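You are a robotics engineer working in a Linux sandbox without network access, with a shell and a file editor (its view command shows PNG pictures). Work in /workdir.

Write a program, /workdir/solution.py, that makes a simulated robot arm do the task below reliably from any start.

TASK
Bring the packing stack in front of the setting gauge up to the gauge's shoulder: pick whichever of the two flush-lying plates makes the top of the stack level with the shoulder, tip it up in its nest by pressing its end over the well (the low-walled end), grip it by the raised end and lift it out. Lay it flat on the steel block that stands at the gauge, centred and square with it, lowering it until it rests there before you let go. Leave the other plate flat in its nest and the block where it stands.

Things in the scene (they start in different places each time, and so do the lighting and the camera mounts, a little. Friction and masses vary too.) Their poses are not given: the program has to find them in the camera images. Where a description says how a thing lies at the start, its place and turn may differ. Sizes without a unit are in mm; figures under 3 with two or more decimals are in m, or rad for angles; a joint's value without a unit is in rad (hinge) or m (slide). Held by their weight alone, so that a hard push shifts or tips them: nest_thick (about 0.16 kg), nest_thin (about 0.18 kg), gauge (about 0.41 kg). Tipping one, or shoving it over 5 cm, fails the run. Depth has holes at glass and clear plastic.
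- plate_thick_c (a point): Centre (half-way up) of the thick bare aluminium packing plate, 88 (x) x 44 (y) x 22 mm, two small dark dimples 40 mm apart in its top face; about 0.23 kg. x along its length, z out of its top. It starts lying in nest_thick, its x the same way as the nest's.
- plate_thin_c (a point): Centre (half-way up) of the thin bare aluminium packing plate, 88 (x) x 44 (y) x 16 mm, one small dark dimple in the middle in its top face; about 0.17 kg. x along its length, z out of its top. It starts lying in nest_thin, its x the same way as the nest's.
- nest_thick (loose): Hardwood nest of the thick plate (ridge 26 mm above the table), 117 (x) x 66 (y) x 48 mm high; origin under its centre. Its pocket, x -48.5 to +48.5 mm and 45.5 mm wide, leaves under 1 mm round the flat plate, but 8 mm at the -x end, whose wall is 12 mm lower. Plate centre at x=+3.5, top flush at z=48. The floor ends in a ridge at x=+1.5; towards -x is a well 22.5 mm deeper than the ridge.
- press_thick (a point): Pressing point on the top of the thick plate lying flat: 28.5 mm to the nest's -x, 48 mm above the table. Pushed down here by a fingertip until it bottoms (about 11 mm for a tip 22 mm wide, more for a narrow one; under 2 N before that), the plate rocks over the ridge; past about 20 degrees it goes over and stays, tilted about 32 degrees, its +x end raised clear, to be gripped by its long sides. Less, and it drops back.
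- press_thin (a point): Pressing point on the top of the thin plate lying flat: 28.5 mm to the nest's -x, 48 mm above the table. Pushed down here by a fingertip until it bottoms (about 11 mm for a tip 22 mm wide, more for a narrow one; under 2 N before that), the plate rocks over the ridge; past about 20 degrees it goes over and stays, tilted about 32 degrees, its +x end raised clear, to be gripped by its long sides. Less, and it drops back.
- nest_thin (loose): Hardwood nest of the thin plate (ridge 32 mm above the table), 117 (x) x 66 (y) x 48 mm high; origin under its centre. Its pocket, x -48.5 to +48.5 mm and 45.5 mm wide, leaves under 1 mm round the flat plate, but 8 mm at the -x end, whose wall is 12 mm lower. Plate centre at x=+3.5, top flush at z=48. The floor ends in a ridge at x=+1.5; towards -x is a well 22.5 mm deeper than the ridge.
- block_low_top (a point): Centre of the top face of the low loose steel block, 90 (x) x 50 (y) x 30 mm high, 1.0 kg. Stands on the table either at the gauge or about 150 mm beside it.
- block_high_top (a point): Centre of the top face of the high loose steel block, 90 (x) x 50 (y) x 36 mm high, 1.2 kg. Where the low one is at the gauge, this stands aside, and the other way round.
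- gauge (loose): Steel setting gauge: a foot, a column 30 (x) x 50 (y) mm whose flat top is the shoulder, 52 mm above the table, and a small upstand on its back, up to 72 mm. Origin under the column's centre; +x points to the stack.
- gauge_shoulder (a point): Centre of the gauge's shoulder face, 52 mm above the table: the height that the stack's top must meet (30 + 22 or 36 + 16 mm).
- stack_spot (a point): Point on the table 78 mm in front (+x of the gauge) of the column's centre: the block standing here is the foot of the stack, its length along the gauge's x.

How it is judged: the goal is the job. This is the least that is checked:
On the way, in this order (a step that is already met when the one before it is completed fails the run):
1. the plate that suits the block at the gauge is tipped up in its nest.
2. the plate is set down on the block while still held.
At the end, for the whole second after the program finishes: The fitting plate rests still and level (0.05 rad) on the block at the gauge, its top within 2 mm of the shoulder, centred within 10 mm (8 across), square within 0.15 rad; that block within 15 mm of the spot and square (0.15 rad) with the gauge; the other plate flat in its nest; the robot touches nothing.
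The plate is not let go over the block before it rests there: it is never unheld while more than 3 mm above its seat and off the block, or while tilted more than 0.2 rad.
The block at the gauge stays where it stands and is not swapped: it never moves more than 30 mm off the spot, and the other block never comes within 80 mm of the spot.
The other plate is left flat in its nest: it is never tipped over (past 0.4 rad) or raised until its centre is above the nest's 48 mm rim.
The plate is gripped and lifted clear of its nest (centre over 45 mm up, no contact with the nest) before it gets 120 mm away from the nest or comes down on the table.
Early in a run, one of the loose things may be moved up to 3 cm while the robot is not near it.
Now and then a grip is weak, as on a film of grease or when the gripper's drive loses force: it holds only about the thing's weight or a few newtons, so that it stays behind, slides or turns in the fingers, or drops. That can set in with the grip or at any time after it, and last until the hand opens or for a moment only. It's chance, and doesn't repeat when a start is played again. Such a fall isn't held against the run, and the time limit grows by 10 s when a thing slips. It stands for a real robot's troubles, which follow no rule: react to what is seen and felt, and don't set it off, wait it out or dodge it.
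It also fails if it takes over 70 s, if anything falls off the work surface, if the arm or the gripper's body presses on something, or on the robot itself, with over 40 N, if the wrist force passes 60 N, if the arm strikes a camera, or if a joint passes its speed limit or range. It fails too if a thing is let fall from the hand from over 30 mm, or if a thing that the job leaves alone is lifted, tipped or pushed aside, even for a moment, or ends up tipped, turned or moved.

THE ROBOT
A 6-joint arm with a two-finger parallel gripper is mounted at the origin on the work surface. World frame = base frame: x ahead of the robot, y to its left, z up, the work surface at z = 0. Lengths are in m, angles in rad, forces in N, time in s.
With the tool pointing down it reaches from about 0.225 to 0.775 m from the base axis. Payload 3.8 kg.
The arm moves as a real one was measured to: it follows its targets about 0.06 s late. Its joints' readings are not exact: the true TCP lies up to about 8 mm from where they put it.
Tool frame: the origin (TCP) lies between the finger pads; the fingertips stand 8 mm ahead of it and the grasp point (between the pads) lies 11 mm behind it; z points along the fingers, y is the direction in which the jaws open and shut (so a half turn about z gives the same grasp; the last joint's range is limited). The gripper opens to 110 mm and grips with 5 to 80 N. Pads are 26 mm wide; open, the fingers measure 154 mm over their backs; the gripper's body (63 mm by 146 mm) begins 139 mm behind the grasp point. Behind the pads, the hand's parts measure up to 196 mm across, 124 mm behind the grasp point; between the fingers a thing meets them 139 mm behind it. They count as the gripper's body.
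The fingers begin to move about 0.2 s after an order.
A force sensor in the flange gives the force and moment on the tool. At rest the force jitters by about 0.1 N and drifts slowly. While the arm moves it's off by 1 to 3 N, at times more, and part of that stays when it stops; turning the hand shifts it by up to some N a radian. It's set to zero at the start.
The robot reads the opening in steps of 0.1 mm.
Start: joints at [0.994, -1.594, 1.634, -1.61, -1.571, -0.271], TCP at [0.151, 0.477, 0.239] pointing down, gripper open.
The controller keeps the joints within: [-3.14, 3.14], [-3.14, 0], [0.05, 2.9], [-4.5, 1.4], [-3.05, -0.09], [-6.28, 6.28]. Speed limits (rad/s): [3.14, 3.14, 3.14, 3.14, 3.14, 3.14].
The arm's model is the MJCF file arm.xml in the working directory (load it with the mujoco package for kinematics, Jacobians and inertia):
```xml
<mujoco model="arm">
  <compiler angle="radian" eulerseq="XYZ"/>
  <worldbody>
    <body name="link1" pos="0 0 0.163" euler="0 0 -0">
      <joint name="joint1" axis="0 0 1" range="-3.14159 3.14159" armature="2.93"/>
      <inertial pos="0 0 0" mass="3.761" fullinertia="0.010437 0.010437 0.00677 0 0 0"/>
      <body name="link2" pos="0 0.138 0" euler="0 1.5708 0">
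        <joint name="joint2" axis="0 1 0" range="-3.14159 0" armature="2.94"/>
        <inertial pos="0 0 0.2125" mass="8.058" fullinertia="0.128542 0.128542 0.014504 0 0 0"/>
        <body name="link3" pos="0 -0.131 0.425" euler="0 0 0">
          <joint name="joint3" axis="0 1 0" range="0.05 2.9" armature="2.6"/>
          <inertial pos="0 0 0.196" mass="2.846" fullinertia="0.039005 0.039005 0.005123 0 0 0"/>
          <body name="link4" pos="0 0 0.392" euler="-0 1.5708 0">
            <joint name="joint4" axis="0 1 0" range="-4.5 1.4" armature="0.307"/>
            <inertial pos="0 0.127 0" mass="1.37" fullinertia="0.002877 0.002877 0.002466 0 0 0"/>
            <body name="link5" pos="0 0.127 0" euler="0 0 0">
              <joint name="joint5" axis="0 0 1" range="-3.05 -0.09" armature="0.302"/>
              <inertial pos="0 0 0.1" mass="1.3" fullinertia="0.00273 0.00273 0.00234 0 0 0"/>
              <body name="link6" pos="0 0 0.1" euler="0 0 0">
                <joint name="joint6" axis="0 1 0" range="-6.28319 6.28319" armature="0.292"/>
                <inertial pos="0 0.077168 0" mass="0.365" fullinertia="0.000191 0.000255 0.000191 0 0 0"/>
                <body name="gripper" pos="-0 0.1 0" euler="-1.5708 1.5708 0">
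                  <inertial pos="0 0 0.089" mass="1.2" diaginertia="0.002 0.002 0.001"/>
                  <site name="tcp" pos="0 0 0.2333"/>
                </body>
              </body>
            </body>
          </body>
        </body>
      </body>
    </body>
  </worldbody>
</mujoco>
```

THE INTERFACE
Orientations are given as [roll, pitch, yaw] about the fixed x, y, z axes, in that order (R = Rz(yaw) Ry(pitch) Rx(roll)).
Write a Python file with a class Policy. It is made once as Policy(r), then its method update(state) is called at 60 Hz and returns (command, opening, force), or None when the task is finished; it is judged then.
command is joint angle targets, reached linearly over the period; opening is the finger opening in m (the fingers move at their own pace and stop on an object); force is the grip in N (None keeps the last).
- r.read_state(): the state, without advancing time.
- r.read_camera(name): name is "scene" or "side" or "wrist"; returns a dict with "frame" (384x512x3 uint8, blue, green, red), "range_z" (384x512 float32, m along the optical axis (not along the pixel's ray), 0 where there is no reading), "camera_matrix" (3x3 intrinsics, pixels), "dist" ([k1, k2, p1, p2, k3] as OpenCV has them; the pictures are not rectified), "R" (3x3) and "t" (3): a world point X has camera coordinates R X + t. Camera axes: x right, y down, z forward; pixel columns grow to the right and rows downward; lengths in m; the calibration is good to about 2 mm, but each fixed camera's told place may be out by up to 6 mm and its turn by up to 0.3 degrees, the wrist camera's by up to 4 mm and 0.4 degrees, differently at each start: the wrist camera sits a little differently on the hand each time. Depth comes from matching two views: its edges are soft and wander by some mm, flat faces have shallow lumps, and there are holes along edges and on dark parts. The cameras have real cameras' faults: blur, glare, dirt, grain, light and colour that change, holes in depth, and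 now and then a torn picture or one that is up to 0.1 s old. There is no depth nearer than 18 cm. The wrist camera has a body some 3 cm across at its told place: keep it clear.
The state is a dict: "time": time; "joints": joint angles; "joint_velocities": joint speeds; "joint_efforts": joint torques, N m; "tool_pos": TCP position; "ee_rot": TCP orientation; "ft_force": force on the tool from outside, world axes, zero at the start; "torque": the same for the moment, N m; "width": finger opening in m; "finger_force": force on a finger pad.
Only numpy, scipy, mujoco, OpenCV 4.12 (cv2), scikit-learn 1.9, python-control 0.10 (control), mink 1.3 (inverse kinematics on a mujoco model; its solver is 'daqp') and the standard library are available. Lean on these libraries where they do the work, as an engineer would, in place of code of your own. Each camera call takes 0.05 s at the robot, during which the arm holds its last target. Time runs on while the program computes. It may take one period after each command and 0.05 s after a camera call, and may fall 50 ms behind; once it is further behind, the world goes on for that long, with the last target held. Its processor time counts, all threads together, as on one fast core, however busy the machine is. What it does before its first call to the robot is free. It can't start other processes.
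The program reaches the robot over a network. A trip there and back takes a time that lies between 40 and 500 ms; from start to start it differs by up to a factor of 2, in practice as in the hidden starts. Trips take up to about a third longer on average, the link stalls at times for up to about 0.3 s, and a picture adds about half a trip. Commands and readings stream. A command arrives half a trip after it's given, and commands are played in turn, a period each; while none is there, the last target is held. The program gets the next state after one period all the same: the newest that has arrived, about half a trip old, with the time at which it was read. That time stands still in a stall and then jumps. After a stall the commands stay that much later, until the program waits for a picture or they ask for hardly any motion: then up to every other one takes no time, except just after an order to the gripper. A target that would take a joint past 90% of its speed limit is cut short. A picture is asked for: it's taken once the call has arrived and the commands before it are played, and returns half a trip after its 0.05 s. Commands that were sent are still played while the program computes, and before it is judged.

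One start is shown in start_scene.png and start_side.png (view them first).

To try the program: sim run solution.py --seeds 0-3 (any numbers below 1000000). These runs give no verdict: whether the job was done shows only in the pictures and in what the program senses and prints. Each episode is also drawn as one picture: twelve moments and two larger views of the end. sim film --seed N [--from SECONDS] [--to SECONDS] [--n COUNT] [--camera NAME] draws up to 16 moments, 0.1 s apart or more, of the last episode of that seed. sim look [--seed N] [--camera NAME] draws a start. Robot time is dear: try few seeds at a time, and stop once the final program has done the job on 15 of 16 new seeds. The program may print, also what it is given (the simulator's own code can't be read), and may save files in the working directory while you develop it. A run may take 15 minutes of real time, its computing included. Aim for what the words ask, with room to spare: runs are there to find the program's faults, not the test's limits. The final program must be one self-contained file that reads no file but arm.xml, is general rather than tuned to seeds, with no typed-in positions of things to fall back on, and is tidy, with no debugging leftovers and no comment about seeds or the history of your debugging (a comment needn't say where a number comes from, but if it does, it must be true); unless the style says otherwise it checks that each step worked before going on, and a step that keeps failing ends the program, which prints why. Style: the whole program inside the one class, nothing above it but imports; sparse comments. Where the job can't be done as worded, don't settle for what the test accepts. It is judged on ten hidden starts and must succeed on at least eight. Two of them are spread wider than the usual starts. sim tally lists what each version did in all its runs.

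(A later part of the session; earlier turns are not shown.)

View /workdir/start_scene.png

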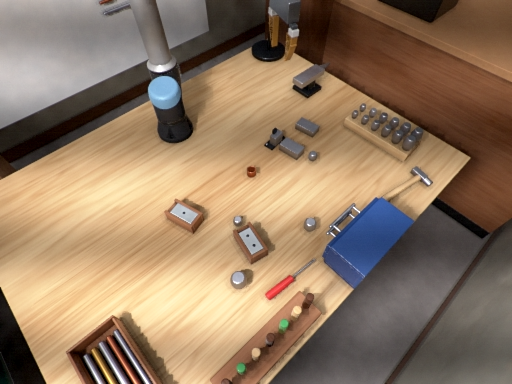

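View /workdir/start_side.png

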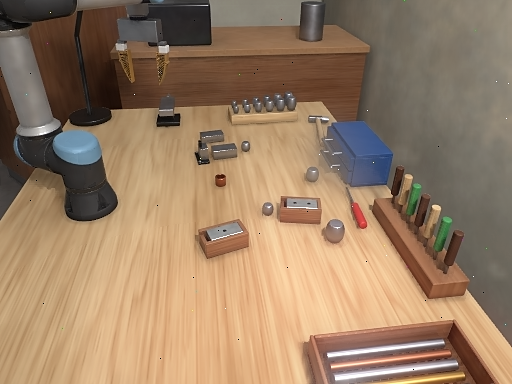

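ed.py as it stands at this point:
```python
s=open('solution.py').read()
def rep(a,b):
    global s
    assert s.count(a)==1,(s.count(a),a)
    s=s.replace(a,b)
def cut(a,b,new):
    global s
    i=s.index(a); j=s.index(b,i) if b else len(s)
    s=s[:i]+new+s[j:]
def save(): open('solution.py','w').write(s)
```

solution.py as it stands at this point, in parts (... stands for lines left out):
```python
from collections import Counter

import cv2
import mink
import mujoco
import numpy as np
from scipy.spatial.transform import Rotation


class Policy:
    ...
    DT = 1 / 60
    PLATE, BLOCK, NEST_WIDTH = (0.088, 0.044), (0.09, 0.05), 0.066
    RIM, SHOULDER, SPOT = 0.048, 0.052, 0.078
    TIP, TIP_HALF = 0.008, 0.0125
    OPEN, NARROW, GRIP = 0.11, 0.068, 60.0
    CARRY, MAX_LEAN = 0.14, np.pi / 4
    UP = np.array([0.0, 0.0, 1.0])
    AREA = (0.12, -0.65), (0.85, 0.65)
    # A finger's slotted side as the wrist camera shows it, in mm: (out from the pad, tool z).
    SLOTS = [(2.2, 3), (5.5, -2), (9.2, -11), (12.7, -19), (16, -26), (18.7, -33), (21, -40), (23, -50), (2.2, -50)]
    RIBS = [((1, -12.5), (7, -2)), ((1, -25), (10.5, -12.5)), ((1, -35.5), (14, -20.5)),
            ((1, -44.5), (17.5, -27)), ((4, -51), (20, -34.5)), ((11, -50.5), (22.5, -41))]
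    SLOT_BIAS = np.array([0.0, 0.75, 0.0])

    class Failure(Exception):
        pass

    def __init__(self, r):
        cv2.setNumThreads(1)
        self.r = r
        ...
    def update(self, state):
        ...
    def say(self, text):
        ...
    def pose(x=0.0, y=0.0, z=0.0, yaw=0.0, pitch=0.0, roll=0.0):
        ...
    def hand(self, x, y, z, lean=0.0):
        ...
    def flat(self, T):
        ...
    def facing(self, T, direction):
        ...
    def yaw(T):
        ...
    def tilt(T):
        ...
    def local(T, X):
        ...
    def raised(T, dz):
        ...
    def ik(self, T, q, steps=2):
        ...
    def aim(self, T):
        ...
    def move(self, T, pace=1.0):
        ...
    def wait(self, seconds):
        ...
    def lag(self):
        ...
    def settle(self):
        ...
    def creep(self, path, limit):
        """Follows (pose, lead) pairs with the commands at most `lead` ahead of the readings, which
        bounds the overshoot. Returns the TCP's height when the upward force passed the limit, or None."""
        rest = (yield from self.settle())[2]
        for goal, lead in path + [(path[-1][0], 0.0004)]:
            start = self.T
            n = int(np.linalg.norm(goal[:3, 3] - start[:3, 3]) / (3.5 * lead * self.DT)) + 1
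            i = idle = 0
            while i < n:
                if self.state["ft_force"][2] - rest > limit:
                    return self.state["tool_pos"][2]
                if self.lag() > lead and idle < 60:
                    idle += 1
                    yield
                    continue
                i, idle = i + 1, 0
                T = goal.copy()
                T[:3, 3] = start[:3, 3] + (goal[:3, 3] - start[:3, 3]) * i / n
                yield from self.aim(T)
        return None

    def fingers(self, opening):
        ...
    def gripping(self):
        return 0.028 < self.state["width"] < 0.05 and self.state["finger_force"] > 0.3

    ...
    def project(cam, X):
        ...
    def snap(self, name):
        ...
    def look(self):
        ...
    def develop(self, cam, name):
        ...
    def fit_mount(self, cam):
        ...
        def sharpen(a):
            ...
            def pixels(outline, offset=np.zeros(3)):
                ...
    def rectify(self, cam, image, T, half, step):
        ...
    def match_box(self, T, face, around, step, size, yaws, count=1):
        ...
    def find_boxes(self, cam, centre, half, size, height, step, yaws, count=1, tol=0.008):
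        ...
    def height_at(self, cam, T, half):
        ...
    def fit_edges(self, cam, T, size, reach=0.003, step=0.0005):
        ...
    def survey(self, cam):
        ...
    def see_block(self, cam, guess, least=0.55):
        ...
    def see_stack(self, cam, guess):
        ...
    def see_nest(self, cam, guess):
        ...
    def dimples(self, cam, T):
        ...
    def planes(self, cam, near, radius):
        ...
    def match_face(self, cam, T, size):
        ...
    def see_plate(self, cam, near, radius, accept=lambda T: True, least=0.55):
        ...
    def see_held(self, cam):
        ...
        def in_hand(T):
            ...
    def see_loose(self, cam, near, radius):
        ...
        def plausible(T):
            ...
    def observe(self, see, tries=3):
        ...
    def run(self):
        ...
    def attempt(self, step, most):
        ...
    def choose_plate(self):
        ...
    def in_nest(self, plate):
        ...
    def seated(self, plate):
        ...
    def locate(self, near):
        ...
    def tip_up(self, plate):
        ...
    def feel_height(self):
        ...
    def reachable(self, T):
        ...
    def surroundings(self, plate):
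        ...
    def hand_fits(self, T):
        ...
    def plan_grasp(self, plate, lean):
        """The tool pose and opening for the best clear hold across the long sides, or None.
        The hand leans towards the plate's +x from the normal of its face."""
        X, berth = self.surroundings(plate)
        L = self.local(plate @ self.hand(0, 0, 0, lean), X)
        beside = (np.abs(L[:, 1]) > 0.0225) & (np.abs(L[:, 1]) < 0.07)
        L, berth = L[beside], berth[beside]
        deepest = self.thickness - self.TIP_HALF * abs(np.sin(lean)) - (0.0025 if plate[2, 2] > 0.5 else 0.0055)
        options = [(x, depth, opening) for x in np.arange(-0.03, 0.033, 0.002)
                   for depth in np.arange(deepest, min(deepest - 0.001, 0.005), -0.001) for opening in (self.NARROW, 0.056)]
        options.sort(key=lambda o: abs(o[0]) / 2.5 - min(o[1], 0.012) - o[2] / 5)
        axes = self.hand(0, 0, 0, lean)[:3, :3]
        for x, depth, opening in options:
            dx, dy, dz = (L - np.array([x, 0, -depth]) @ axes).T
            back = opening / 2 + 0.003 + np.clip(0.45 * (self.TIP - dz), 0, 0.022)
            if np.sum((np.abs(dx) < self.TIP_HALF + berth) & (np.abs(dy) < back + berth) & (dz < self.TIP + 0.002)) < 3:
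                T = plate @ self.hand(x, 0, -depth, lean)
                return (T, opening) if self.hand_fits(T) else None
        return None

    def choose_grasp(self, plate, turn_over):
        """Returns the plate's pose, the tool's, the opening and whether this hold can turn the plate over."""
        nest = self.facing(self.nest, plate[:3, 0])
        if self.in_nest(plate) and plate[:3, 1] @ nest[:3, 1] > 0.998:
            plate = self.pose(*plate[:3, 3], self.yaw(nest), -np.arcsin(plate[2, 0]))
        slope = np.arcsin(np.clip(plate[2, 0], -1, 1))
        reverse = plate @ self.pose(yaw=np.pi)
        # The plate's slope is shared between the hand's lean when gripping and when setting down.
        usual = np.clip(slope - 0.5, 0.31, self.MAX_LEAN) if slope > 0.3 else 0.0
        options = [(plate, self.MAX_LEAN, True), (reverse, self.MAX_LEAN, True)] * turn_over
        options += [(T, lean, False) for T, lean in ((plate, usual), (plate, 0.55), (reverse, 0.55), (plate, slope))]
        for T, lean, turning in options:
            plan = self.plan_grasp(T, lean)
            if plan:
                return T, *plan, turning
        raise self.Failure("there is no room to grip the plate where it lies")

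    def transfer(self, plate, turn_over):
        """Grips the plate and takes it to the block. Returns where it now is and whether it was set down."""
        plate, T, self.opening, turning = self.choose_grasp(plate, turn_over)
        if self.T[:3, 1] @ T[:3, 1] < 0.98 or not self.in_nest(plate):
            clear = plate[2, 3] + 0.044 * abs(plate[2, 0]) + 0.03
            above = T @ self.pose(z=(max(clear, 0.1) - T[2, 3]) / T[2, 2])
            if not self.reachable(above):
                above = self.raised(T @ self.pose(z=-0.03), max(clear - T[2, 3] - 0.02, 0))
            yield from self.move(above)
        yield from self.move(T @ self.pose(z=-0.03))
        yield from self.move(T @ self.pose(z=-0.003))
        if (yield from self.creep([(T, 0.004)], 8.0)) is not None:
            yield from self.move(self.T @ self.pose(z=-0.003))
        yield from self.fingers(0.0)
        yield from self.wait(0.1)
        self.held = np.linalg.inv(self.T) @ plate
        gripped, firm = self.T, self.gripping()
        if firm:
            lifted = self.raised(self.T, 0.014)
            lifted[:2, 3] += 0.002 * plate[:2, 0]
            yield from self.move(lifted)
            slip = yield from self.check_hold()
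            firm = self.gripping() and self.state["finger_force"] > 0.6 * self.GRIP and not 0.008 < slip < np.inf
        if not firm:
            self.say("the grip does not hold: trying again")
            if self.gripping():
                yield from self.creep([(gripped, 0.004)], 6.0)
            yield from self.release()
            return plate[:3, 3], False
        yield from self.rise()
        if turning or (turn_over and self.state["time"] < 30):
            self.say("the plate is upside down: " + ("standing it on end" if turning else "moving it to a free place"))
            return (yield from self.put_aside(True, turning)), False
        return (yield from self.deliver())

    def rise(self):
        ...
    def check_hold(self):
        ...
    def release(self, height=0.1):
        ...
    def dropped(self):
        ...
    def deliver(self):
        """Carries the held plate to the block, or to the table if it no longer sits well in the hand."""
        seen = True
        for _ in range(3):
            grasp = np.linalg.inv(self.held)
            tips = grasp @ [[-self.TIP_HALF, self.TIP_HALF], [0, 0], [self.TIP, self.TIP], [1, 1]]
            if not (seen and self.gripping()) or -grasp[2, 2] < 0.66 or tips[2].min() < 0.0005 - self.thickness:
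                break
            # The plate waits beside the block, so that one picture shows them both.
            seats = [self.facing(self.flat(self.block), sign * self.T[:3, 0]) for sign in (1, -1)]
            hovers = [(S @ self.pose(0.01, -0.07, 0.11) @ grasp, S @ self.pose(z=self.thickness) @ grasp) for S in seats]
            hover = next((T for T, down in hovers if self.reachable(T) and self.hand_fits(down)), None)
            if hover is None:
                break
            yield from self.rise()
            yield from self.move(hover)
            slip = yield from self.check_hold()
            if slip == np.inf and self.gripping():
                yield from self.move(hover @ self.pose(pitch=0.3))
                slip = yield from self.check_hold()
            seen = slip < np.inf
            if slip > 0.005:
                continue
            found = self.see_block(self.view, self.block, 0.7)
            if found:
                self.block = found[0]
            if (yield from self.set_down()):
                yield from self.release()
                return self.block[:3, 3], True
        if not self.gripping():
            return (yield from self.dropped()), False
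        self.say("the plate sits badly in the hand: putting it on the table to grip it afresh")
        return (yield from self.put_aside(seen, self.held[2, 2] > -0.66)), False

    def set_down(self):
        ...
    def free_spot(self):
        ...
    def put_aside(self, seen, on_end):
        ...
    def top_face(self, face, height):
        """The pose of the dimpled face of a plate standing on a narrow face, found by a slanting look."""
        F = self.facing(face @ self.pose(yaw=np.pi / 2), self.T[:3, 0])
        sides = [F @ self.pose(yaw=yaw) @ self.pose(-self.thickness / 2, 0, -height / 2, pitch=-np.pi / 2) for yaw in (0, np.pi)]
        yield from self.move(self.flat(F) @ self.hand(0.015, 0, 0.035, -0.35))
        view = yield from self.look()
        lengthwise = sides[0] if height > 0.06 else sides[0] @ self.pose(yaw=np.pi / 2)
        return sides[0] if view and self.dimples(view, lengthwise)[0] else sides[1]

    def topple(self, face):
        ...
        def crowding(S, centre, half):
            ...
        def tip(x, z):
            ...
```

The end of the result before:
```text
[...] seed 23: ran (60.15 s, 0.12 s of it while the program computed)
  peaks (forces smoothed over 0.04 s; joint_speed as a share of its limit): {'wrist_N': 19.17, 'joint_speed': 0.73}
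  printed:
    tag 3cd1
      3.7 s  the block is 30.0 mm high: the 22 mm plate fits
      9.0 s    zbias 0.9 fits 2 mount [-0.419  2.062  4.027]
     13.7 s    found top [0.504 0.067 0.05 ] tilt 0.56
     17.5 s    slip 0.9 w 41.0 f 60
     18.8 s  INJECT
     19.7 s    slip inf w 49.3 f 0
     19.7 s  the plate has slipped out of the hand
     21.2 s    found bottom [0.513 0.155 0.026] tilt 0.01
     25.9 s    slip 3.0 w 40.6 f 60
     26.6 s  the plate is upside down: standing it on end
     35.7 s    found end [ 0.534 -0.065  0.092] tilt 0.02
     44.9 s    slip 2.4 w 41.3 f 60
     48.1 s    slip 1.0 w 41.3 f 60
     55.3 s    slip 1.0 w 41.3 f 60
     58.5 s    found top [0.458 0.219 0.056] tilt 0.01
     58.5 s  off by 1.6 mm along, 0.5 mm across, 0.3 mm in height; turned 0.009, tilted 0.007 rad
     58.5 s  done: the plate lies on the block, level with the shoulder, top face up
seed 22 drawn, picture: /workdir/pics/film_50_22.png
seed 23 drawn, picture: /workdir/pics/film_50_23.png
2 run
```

```bash
cd /workdir; sed -i 's/return 0.028 < self.state/return 0.024 < self.state/' solution.py; awk 'length>120{print NR": "length}' solution.py; sed -n 325,660p solution.py
```

```text
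559: 123
644: 121
665: 124
770: 121
850: 129
        return self.match_box(T, face, around, step, size, yaws, count)

    def height_at(self, cam, T, half):
        H = self.rectify(cam, cam["height"], T, half, 0.002)
        return np.nanmedian(H) if np.isfinite(H).sum() > 5 else np.nan

    def fit_edges(self, cam, T, size, reach=0.003, step=0.0005):
        """Refines a rectangle's pose within its plane by the colour edges of its four sides."""
        a, b, n = round(size[0] / 2 / step), round(size[1] / 2 / step), round(reach / step)
        best = -np.inf, T
        for yaw in np.linspace(-0.06, 0.06, 13):
            S = T @ self.pose(yaw=yaw)
            image = np.nan_to_num(self.rectify(cam, cam["shade"], S, np.array(size) / 2 + 2 * reach, step))
            cy, cx = image.shape[0] // 2, image.shape[1] // 2
            score, shift = 0, []
            for profile, c, half in ((image[cy - b + 6:cy + b - 5].mean(0), cx, a),
                                     (image[:, cx - a + 6:cx + a - 5].mean(1), cy, b)):
                edge = np.sqrt(np.linalg.norm(np.gradient(profile, axis=0), axis=1))
                both = edge[c - half - n:c - half + n + 1] + edge[c + half - n:c + half + n + 1]
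                both = np.convolve(both, [0.25, 0.5, 0.25], "same")
                score += both.max() * (1 if half == a else 2)
                shift.append((both.argmax() - n) * step)
            if score > best[0]:
                best = score, S @ self.pose(*shift)
        return best[1]

    def survey(self, cam):
        """Rough poses: candidates for (block at the gauge, spare block), best first, and both nests."""
        lo, hi = np.array(self.AREA)
        area, yaws = ((lo + hi) / 2, (hi - lo) / 2), np.linspace(-np.pi / 2, np.pi / 2, 18, endpoint=False)
        nests = self.find_boxes(cam, *area, (0.108, self.NEST_WIDTH), self.RIM, 0.004, yaws, 2)
        blocks = self.find_boxes(cam, *area, self.BLOCK, 0.032, 0.004, yaws, 2, 0.007)
        options = []
        for (T, score), (spare, _) in (blocks, blocks[::-1]):
            for S in (T, T @ self.pose(yaw=np.pi)):
                H = self.rectify(cam, cam["height"], S @ self.pose(-self.SPOT, 0, 0.024), (0.02, 0.03), 0.004)
                column = np.mean((H > 0.044) & (H < 0.08))
                if score > 0.38 and column > 0.08:
                    options.append((column, S, spare))
        if not options or nests[1][1] < 0.5:
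            return None
        return [option[1:] for option in sorted(options, key=lambda o: -o[0])], [T for T, _ in nests]

    def see_block(self, cam, guess, least=0.55):
        """The block's pose, its x pointing away from the gauge, and its height."""
        yaws = self.yaw(guess) + np.linspace(-0.36, 0.36, 13)
        (T, score), = self.find_boxes(cam, guess[:2, 3], (0.1, 0.1), self.BLOCK, 0.033, 0.0015, yaws)
        height = self.height_at(cam, T, (0.035, 0.018))
        if score < least or not min(abs(height - 0.030), abs(height - 0.036)) < 0.002:
            return None
        return self.fit_edges(cam, T @ self.pose(z=height - 0.033), self.BLOCK), height

    def see_stack(self, cam, guess):
        """As see_block, provided that the gauge's shoulder shows behind the block."""
        H = self.rectify(cam, cam["height"], guess @ self.pose(-self.SPOT, 0, 0.02), (0.05, 0.05), 0.002)
        return self.see_block(cam, guess) if np.sum(np.abs(H - self.SHOULDER) < 0.002) > 60 else None

    def see_nest(self, cam, guess):
        """The pose of the plate lying flat in a nest, x away from the well, and its dimples."""
        T = self.see_plate(cam, guess[:3, 3], 0.09)
        if T is None or self.tilt(T) > 0.1 or not abs(self.height_at(cam, T, (0.04, 0.02)) - self.RIM) < 0.003:
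            return None
        ends = [self.height_at(cam, T @ self.pose(x), (0.003, 0.016)) for x in (-0.052, 0.052)]
        low = [not h > self.RIM - 0.005 for h in ends]
        dimples, _ = self.dimples(cam, T)
        if low[0] == low[1] or not dimples:
            return None
        return self.flat(T if low[0] else T @ self.pose(yaw=np.pi)), dimples

    def dimples(self, cam, T):
        """The number of dimples in a plate's face, and its pose centred on them."""
        step, gap = 0.0005, 40
        image = self.rectify(cam, cam["shade"], T, (0.036, 0.016), step).mean(2)
        y, x = np.mgrid[-16:17, -16:17]
        disc, ring = np.hypot(x, y) < 9.5, np.abs(np.hypot(x, y) - 13.5) < 2.5
        dark = cv2.filter2D(np.nan_to_num(image), -1, np.float32(ring / ring.sum() - disc / disc.sum()))
        cy, cx = dark.shape[0] // 2, dark.shape[1] // 2
        left, middle, right = (dark[cy - 8:cy + 9, cx + k - 14:cx + k + 15] for k in (-gap, 0, gap))
        one, two = middle.max(), np.minimum(left, right).max()
        if max(one, two) < max(0.2, 2 * min(one, two)):
            return 0, T
        j, i = cv2.minMaxLoc(middle if one > two else left + right)[3]
        return 1 if one > two else 2, T @ self.pose((j - 14) * step, (i - 8) * step)

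    def planes(self, cam, near, radius):
        """Frames on the larger flat patches of metal around a point, z towards the camera."""
        P = cam["points"][::2, ::2].astype(float)
        mask = (cam["metal"] & (cam["height"] > 0.008))[::2, ::2] & (np.linalg.norm(P - near, axis=2) < radius)
        count, labels = cv2.connectedComponents(cv2.dilate(np.uint8(mask), np.ones((3, 3))))
        patches = [P[mask & (labels == k)] for k in range(1, count)]
        for X in sorted(patches, key=len, reverse=True)[:5]:
            for _ in range(2):
                if len(X) < 60:
                    break
                a, b, c = X[self.rng.integers(len(X), size=(3, 80))]
                normals = np.cross(b - a, c - a)
                length = np.linalg.norm(normals, axis=1)
                fits = np.abs(X @ normals.T - (a * normals).sum(1)) < 0.0015 * length
                inside = fits[:, fits.sum(0).argmax()]
                if inside.sum() < 50:
                    break
                for _ in range(3):
                    centre = X[inside].mean(0)
                    axes = np.linalg.eigh(np.cov(X[inside].T))[1]
                    inside = np.abs((X - centre) @ axes[:, 0]) < 0.0015
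                up = axes[:, 0] * np.sign(axes[:, 0] @ (-cam["R"].T @ cam["t"] - centre))
                T = np.eye(4)
                T[:3] = np.c_[axes[:, 2], np.cross(up, axes[:, 2]), up, centre]
                yield T
                X = X[~inside]

    def match_face(self, cam, T, size):
        off = np.abs((cam["points"] - np.float32(T[:3, 3])) @ np.float32(T[:3, 2]))
        mask = np.float32(cam["metal"] * np.where(np.isnan(off), 0.6, off < 0.003))
        face = np.nan_to_num(self.rectify(cam, mask, T, (0.075, 0.06), 0.001))
        return self.match_box(T, face, face, 0.001, size, np.linspace(-0.6, 0.6, 15))[0]

    def see_plate(self, cam, near, radius, accept=lambda T: True, least=0.55):
        """The pose of the plate's broad face that is turned to the camera, whichever way it lies."""
        for T in self.planes(cam, near, radius):
            T, score = self.match_face(cam, T, self.PLATE)
            if score > least and accept(T):
                return self.dimples(cam, self.fit_edges(cam, T, self.PLATE))[1]
        return None

    def see_held(self, cam):
        """The plate's pose in the tool frame, its long sides square with the jaws."""
        def in_hand(T):
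            x, y, z = self.local(T, self.T[:3] @ [0, 0, self.TIP, 1])
            return abs(x) < 0.05 and abs(y) < 0.006 and -0.035 < z < 0.01 and abs(T[:3, 1] @ self.T[:3, 1]) > 0.98

        # A steep face mirrors the table and so is known only by lying between the fingers.
        between = np.abs(self.local(self.T, cam["points"])[..., 1]) < 0.023
        for view, least in ((cam, 0.55), (dict(cam, metal=between), 0.42)):
            T = self.see_plate(view, (self.T @ self.held)[:3, 3], 0.07, in_hand, least)
            if T is not None:
                T = np.linalg.inv(self.T) @ T
                return self.pose(*T[:3, 3], pitch=np.arctan2(-T[0, 2], -T[2, 2]), roll=np.pi)
        return None

    def see_loose(self, cam, near, radius):
        """The chosen plate's upper face, wherever it has come to lie, and which of its faces that is."""
        def plausible(T):
            lowest = min(self.local(cam["table"], T[:3] @ [x, y, -self.thickness, 1])[2]
                         for x in (-0.044, 0.044) for y in (-0.022, 0.022))
            height = self.local(cam["table"], T[:3, 3])[2]
            known = (self.other, self.RIM), (self.spare, 0.066 - self.seat), (self.block, self.seat)
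            twin = any(np.linalg.norm((T - S)[:2, 3]) < 0.05 and abs(height - h) < 0.004 for S, h in known)
            return (self.tilt(T) < 1.2 and lowest > -0.005 and not (twin and self.tilt(T) < 0.1)
                    and self.dimples(cam, T)[0] in (0, self.marks))

        T = self.see_plate(cam, near, radius, plausible)
        if T is not None:
            T = self.facing(T, self.UP if abs(T[2, 0]) > 0.1 else self.T[:3, 0])
            return T, "bottom" if self.fallen and not self.dimples(cam, T)[0] else "top"
        for T in self.planes(cam, near, radius):
            height = self.local(cam["table"], T[:3, 3])[2]
            face, length = ("end", self.PLATE[1]) if height > 0.08 else ("side", self.PLATE[0])
            if self.fallen and self.tilt(T) < 0.6 and height > 0.04:
                T, score = self.match_face(cam, T, (length, self.thickness))
                if score > 0.62:
                    return self.fit_edges(cam, T, (length, self.thickness)), face
        return None

    # The job

    def observe(self, see, tries=3):
        """Looks with the wrist camera, from a new angle each time, until `see` finds its thing."""
        target = self.raised(self.T, 0.015) @ self.pose(-0.06, 0, 0.08)
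        for i in range(tries):
            if i:
                yield from self.move(target @ self.pose(pitch=-0.22 * (-1) ** i) @ self.pose(0.07, 0, -0.08))
            self.view = yield from self.look()
            found = self.view and see(self.view)
            if found:
                return found
        return None

    def run(self):
        yield from self.choose_plate()
        plate, face, placed = self.nest, "top", False
        while not (placed and face in ("top", "bottom") and self.seated(plate)):
            placed = False
            if face == "side":
                self.attempt("pushing the plate over", 3)
                near = yield from self.topple(plate)
            elif face != "end" and self.in_nest(plate) and self.tilt(plate) < 0.12:
                self.attempt("tipping the plate up", 4)
                near = yield from self.tip_up(plate)
            else:
                self.attempt("taking the plate to the block", 6)
                if face == "end":
                    plate = yield from self.top_face(plate, self.PLATE[0])
                near, placed = yield from self.transfer(plate, face == "bottom" and self.state["time"] < 38)
            plate, face = yield from self.locate(near)
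        self.say(f"done: the plate lies on the block, level with the shoulder, {face} face up")

    def attempt(self, step, most):
        self.attempts[step] += 1
        if self.attempts[step] > most:
            raise self.Failure(f"{step} failed {most} times")

    def choose_plate(self):
        for name in ("scene", "scene", "side", "scene"):
            self.overview = self.snap(name)
            found = self.overview and self.survey(self.overview)
            yield
            if found:
                break
        else:
            raise self.Failure("cannot find the gauge, its block and the nests")
        stacks, nests = found
        for block, self.spare in stacks:
            yield from self.move(self.flat(block) @ self.hand(0.04, 0, 0.105))
            found = yield from self.observe(lambda cam: self.see_stack(cam, block))
            if found:
                break
        else:
            raise self.Failure("cannot make out the block at the gauge")
        self.block, height = found
        self.thickness, self.marks = (0.022, 2) if height < 0.033 else (0.016, 1)
        self.seat = self.SHOULDER - self.thickness
        self.say(f"the block is {height * 1000:.1f} mm high: the {self.thickness * 1000:.0f} mm plate fits")
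        nests.sort(key=lambda T: np.linalg.norm(T[:3, 3] - block[:3, 3]))
        for nest, self.other in (nests, nests[::-1]):
            yield from self.move(self.flat(nest) @ self.hand(0.06, 0, 0.085))
            found = yield from self.observe(lambda cam: self.see_nest(cam, nest))
            if found and found[1] == self.marks:
                self.nest = found[0]
                return
        raise self.Failure("cannot make out the fitting plate in either nest")

    def in_nest(self, plate):
        x, y, z = self.local(self.nest, plate[:3, 3])
        return -0.045 < x < 0.008 and abs(y) < 0.008 and -0.015 < z < 0.008 and abs(plate[:3, 1] @ self.nest[:3, 1]) > 0.98

    def seated(self, plate):
        seat = self.block @ self.pose(z=self.thickness)
        D = np.linalg.inv(seat) @ self.facing(plate, seat[:3, 0])
        error = np.abs([*D[:3, 3], self.yaw(D), self.tilt(D)])
        self.say(f"off by {error[0] * 1000:.1f} mm along, {error[1] * 1000:.1f} mm across, "
                 f"{error[2] * 1000:.1f} mm in height; turned {error[3]:.3f}, tilted {error[4]:.3f} rad")
        return (error < [0.005, 0.004, 0.003, 0.07, 0.05]).all()

    def locate(self, near):
        """Looks for the plate where it should be, then further around."""
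        F = self.flat(self.T)
        F[:3, 3] = *near[:2], self.nest[2, 3]
        if np.linalg.norm(near[:2] - self.nest[:2, 3]) < 0.03 and near[2] < self.nest[2, 3] + 0.04:
            first = self.nest @ self.hand(0.035, 0, 0.06, -0.24)
        else:
            first = F @ self.hand(0.06, 0, 0.095)
        views = [(first, 0.11)] + [(F @ self.hand(x, y, 0.17), 0.3) for x, y in ((0.08, 0), (0.2, 0), (-0.05, 0))]
        for i, (view, radius) in enumerate(views):
            if i:
                self.opening = self.OPEN
            if not self.reachable(view):
                continue
            yield from self.move(view)
            found = yield from self.observe(lambda cam: self.see_loose(cam, F[:3, 3], radius), tries=1)
            if found is None:
                continue
            spot = found[0][:3, 3]
            x, y, _ = self.local(self.T, spot)
            if i or not (-0.1 < x < -0.02 and abs(y) < 0.04):
                F[:2, 3] = spot[:2]
                yield from self.move(F @ self.hand(0.06, 0, 0.095))
                found = yield from self.observe(lambda cam: self.see_loose(cam, spot, 0.08))
            if found:
                return found
        raise self.Failure("cannot find the plate")

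    def tip_up(self, plate):
        self.nest = self.flat(self.facing(plate, self.nest[:3, 0]))
        self.opening = 0.0
        yield from self.move(self.nest @ self.hand(0, 0, 0.025))
        yield from self.fingers(0.0)
        if not self.touched:
            yield from self.feel_height()
        # The tip does not slide on the plate, so its leading edge must follow an arc about the ridge.
        ridge = np.array([-0.002, 0, -self.thickness])
        edge = np.array([-0.032 + self.TIP_HALF, 0, 0]) - ridge
        angles = np.linspace(0, 0.39 + 0.05 * min(self.attempts["tipping the plate up"], 3), 6)
        arc = [ridge + self.pose(pitch=-a)[:3, :3] @ edge - [self.TIP_HALF, 0, 0] for a in angles]
        path = [(self.nest @ self.hand(*p), 0.004) for p in arc]
        yield from self.move(self.raised(path[0][0], 0.003))
        yield from self.creep(path, 6.0)
        yield from self.move(self.raised(self.T, 0.05))
        self.opening = self.NARROW
        return self.nest[:3, 3]

    def feel_height(self):
        """Touches the plate over the ridge, where it cannot rock, to correct the camera's heights."""
        yield from self.move(self.nest @ self.hand(0, 0, 0.005))
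        touch = yield from self.creep([(self.nest @ self.hand(0, 0, -0.007), 0.0018)], 3.0)
        if touch is None:
            raise self.Failure("the plate is not felt where it was seen")
        error = touch + 0.0004 - self.TIP - self.nest[2, 3]
        self.z_bias += error
        self.nest, self.block = self.raised(self.nest, error), self.raised(self.block, error)
        self.touched = True
        yield from self.move(self.nest @ self.hand(0, 0, 0.003))

    def reachable(self, T):
        q = self.q.copy()
        q[0] = np.arctan2(T[1, 3], T[0, 3]) - 0.25
        q[5] = (q[0] - self.yaw(T)) % (2 * np.pi) - np.pi
        q = self.ik(T, q, 12)
        reached = self.config.get_transform_frame_to_world("tcp", "site").as_matrix()
        wrist = (T @ self.pose(z=-0.333))[:2, 3]
        return np.abs(reached - T).max() < 0.002 and q[2] > 0.35 and np.linalg.norm(wrist) > 0.26

    def surroundings(self, plate):
        """Points around the plate, with the nest's rim filled in, and the berth to give each."""
        near = np.linalg.norm(self.view["points"][::2, ::2] - plate[:3, 3], axis=2) < 0.12
        X, height = self.view["points"][::2, ::2][near], self.view["height"][::2, ::2][near]
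        half = self.thickness / 2
        own = (np.abs(self.local(plate, X) + [0, 0, half]) < [0.048, 0.026, half + 0.004]).all(1)
        nest = (np.abs(self.local(self.nest, X) + [0.0035, 0, 0.02]) < [0.062, 0.036, 0.026]).all(1)
        x, y, z = np.meshgrid(np.arange(-0.062, 0.055, 0.001), [-0.033, -0.028, -0.024, 0.024, 0.028, 0.033], [0, -0.02])
        rim = np.c_[x.ravel(), y.ravel(), z.ravel()] @ self.nest[:3, :3].T + self.nest[:3, 3]
        keep = ~own & ~nest
        return np.vstack([X[keep], rim]), np.r_[np.where(height[keep] > 0.006, 0.004, 0.001), np.full(len(rim), 0.001)]

    def hand_fits(self, T):
        """Whether the arm reaches T with the hand's body and camera clear of tall things."""
        X = self.overview["points"][self.overview["height"] > 0.04]
        L = self.local(T, X[X[:, 0] > 0.3])
        hits = (np.abs(L - [-0.03, 0, -0.24]) < [0.08, 0.1, 0.115]).all(1)
        return -T[2, 2] > 0.65 and hits.sum() < 5 and self.reachable(T @ self.pose(z=-0.04))

    def plan_grasp(self, plate, lean):
        """The tool pose and opening for the best clear hold across the long sides, or None.
        The hand leans towards the plate's +x from the normal of its face."""
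        X, berth = self.surroundings(plate)
        L = self.local(plate @ self.hand(0, 0, 0, lean), X)
```

```bash
cd /workdir; python - <<'E'
from ed import *
rep('''                if self.state["ft_force"][2] - rest > limit:
                    return self.state["tool_pos"][2]
''','''                if self.state["ft_force"][2] - rest > limit:
                    height = self.state["tool_pos"][2]
                    yield from self.wait(0.12)
                    if self.state["ft_force"][2] - rest > limit:
                        return height
''')
rep('''        raise self.Failure("there is no room to grip the plate where it lies")
''','''        return None
''')
rep('''        """Returns the plate's pose, the tool's, the opening and whether this hold can turn the plate over."""''','''        """The plate's pose, the tool's, the opening and whether this hold can turn the plate over; or None."""''')
rep('''        plate, T, self.opening, turning = self.choose_grasp(plate, turn_over)
''','''        grasp = self.choose_grasp(plate, turn_over)
        if grasp is None:
            self.say("there seems to be no room to grip the plate")
            return plate[:3, 3], False
        plate, T, self.opening, turning = grasp
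''')
rep("[0.005, 0.004, 0.003, 0.07, 0.05]","[0.005, 0.004, 0.0025, 0.07, 0.05]")
rep("    SLOT_BIAS = np.array([0.0, 0.75, 0.0])\n","    SLOT_BIAS = np.array([0.0, 0.75, 0.0])  # mm, tool frame\n")
rep("# The tip does not slide on the plate, so its leading edge must follow an arc about the ridge.","# Pushed straight down, the tip sticks and jams the plate, so it follows an arc about the ridge.")
rep('''        return -0.045 < x < 0.008 and abs(y) < 0.008 and -0.015 < z < 0.008 and abs(plate[:3, 1] @ self.nest[:3, 1]) > 0.98
''','''        square = abs(plate[:3, 1] @ self.nest[:3, 1]) > 0.98
        return square and -0.045 < x < 0.008 and abs(y) < 0.008 and -0.015 < z < 0.008
''')
rep('''        x, y, z = np.meshgrid(np.arange(-0.062, 0.055, 0.001), [-0.033, -0.028, -0.024, 0.024, 0.028, 0.033], [0, -0.02])
''','''        walls = [-0.033, -0.028, -0.024, 0.024, 0.028, 0.033]
        x, y, z = np.meshgrid(np.arange(-0.062, 0.055, 0.001), walls, [0, -0.02])
''')
rep('''        options = [(x, depth, opening) for x in np.arange(-0.03, 0.033, 0.002)
                   for depth in np.arange(deepest, min(deepest - 0.001, 0.005), -0.001) for opening in (self.NARROW, 0.056)]
''','''        depths = np.arange(deepest, min(deepest - 0.001, 0.005), -0.001)
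        options = list(product(np.arange(-0.03, 0.033, 0.002), depths, (self.NARROW, 0.056)))
''')
rep("from collections import Counter\n","from collections import Counter\nfrom itertools import product\n")
rep('''            hovers = [(S @ self.pose(0.01, -0.07, 0.11) @ grasp, S @ self.pose(z=self.thickness) @ grasp) for S in seats]
            hover = next((T for T, down in hovers if self.reachable(T) and self.hand_fits(down)), None)
''','''            seats = [S for S in seats if self.hand_fits(S @ self.pose(z=self.thickness) @ grasp)]
            hover = next(filter(self.reachable, (S @ self.pose(0.01, -0.07, 0.11) @ grasp for S in seats)), None)
''')
rep('''        sides = [F @ self.pose(yaw=yaw) @ self.pose(-self.thickness / 2, 0, -height / 2, pitch=-np.pi / 2) for yaw in (0, np.pi)]
''','''        broad = self.pose(-self.thickness / 2, 0, -height / 2, pitch=-np.pi / 2)
        sides = F @ broad, F @ self.pose(yaw=np.pi) @ broad
''')
save()
E
awk 'length>120' solution.py; sim run solution.py --seeds 1000-1007
```

```text
seed 1000: ran (30.85 s, 0.14 s of it while the program computed)
  peaks (forces smoothed over 0.04 s; joint_speed as a share of its limit): {'wrist_N': 16.69, 'joint_speed': 0.65}
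  printed:
      3.8 s  the block is 35.5 mm high: the 16 mm plate fits
     29.2 s  off by 0.3 mm along, 1.2 mm across, 0.1 mm in height; turned 0.004, tilted 0.004 rad
     29.2 s  done: the plate lies on the block, level with the shoulder, top face up
seed 1001: ran (28.51 s, 0.13 s of it while the program computed)
  peaks (forces smoothed over 0.04 s; joint_speed as a share of its limit): {'wrist_N': 19.3, 'joint_speed': 0.65}
  printed:
      3.4 s  the block is 35.8 mm high: the 16 mm plate fits
     27.0 s  off by 0.7 mm along, 1.0 mm across, 0.0 mm in height; turned 0.009, tilted 0.010 rad
     27.0 s  done: the plate lies on the block, level with the shoulder, top face up
seed 1002: ran (29.82 s, 0.13 s of it while the program computed)
  peaks (forces smoothed over 0.04 s; joint_speed as a share of its limit): {'wrist_N': 13.26, 'joint_speed': 0.65}
  printed:
      3.4 s  the block is 36.2 mm high: the 16 mm plate fits
     28.3 s  off by 1.5 mm along, 0.4 mm across, 0.5 mm in height; turned 0.004, tilted 0.015 rad
     28.3 s  done: the plate lies on the block, level with the shoulder, top face up
seed 1003: ran (28.81 s, 0.14 s of it while the program computed)
  peaks (forces smoothed over 0.04 s; joint_speed as a share of its limit): {'wrist_N': 16.87, 'joint_speed': 0.65}
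  printed:
      3.2 s  the block is 30.0 mm high: the 22 mm plate fits
     27.3 s  off by 0.4 mm along, 1.2 mm across, 0.4 mm in height; turned 0.002, tilted 0.004 rad
     27.3 s  done: the plate lies on the block, level with the shoulder, top face up
seed 1004: ran (30.71 s, 0.05 s of it while the program computed)
  peaks (forces smoothed over 0.04 s; joint_speed as a share of its limit): {'wrist_N': 13.49, 'joint_speed': 0.64}
  printed:
      3.6 s  the block is 36.0 mm high: the 16 mm plate fits
     29.0 s  off by 0.9 mm along, 0.7 mm across, 0.0 mm in height; turned 0.005, tilted 0.012 rad
     29.0 s  done: the plate lies on the block, level with the shoulder, top face up
seed 1005: ran (42.02 s, 0.06 s of it while the program computed)
  peaks (forces smoothed over 0.04 s; joint_speed as a share of its limit): {'wrist_N': 14.25, 'joint_speed': 0.66}
  printed:
      4.0 s  the block is 35.8 mm high: the 16 mm plate fits
     19.9 s  the grip does not hold: trying again
     40.4 s  off by 0.4 mm along, 1.2 mm across, 0.5 mm in height; turned 0.010, tilted 0.006 rad
     40.4 s  done: the plate lies on the block, level with the shoulder, top face up
seed 1006: ran (28.64 s, 0.05 s of it while the program computed)
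  peaks (forces smoothed over 0.04 s; joint_speed as a share of its limit): {'wrist_N': 12.66, 'joint_speed': 0.64}
  printed:
      3.5 s  the block is 36.0 mm high: the 16 mm plate fits
     27.1 s  off by 0.5 mm along, 1.2 mm across, 0.6 mm in height; turned 0.001, tilted 0.007 rad
     27.1 s  done: the plate lies on the block, level with the shoulder, top face up
seed 1007: ran (28.82 s, 0.18 s of it while the program computed)
  peaks (forces smoothed over 0.04 s; joint_speed as a share of its limit): {'wrist_N': 15.56, 'joint_speed': 0.65}
  printed:
      3.5 s  the block is 29.9 mm high: the 22 mm plate fits
     27.3 s  off by 0.0 mm along, 0.8 mm across, 0.3 mm in height; turned 0.050, tilted 0.002 rad
     27.3 s  done: the plate lies on the block, level with the shoulder, top face up
seed 1000 drawn, picture: /workdir/pics/film_58_1000.png
seed 1001 drawn, picture: /workdir/pics/film_58_1001.png
seed 1002 drawn, picture: /workdir/pics/film_58_1002.png
seed 1003 drawn, picture: /workdir/pics/film_58_1003.png
seed 1004 drawn, picture: /workdir/pics/film_58_1004.png
seed 1005 drawn, picture: /workdir/pics/film_58_1005.png
seed 1006 drawn, picture: /workdir/pics/film_58_1006.png
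seed 1007 drawn, picture: /workdir/pics/film_58_1007.png
8 run
```

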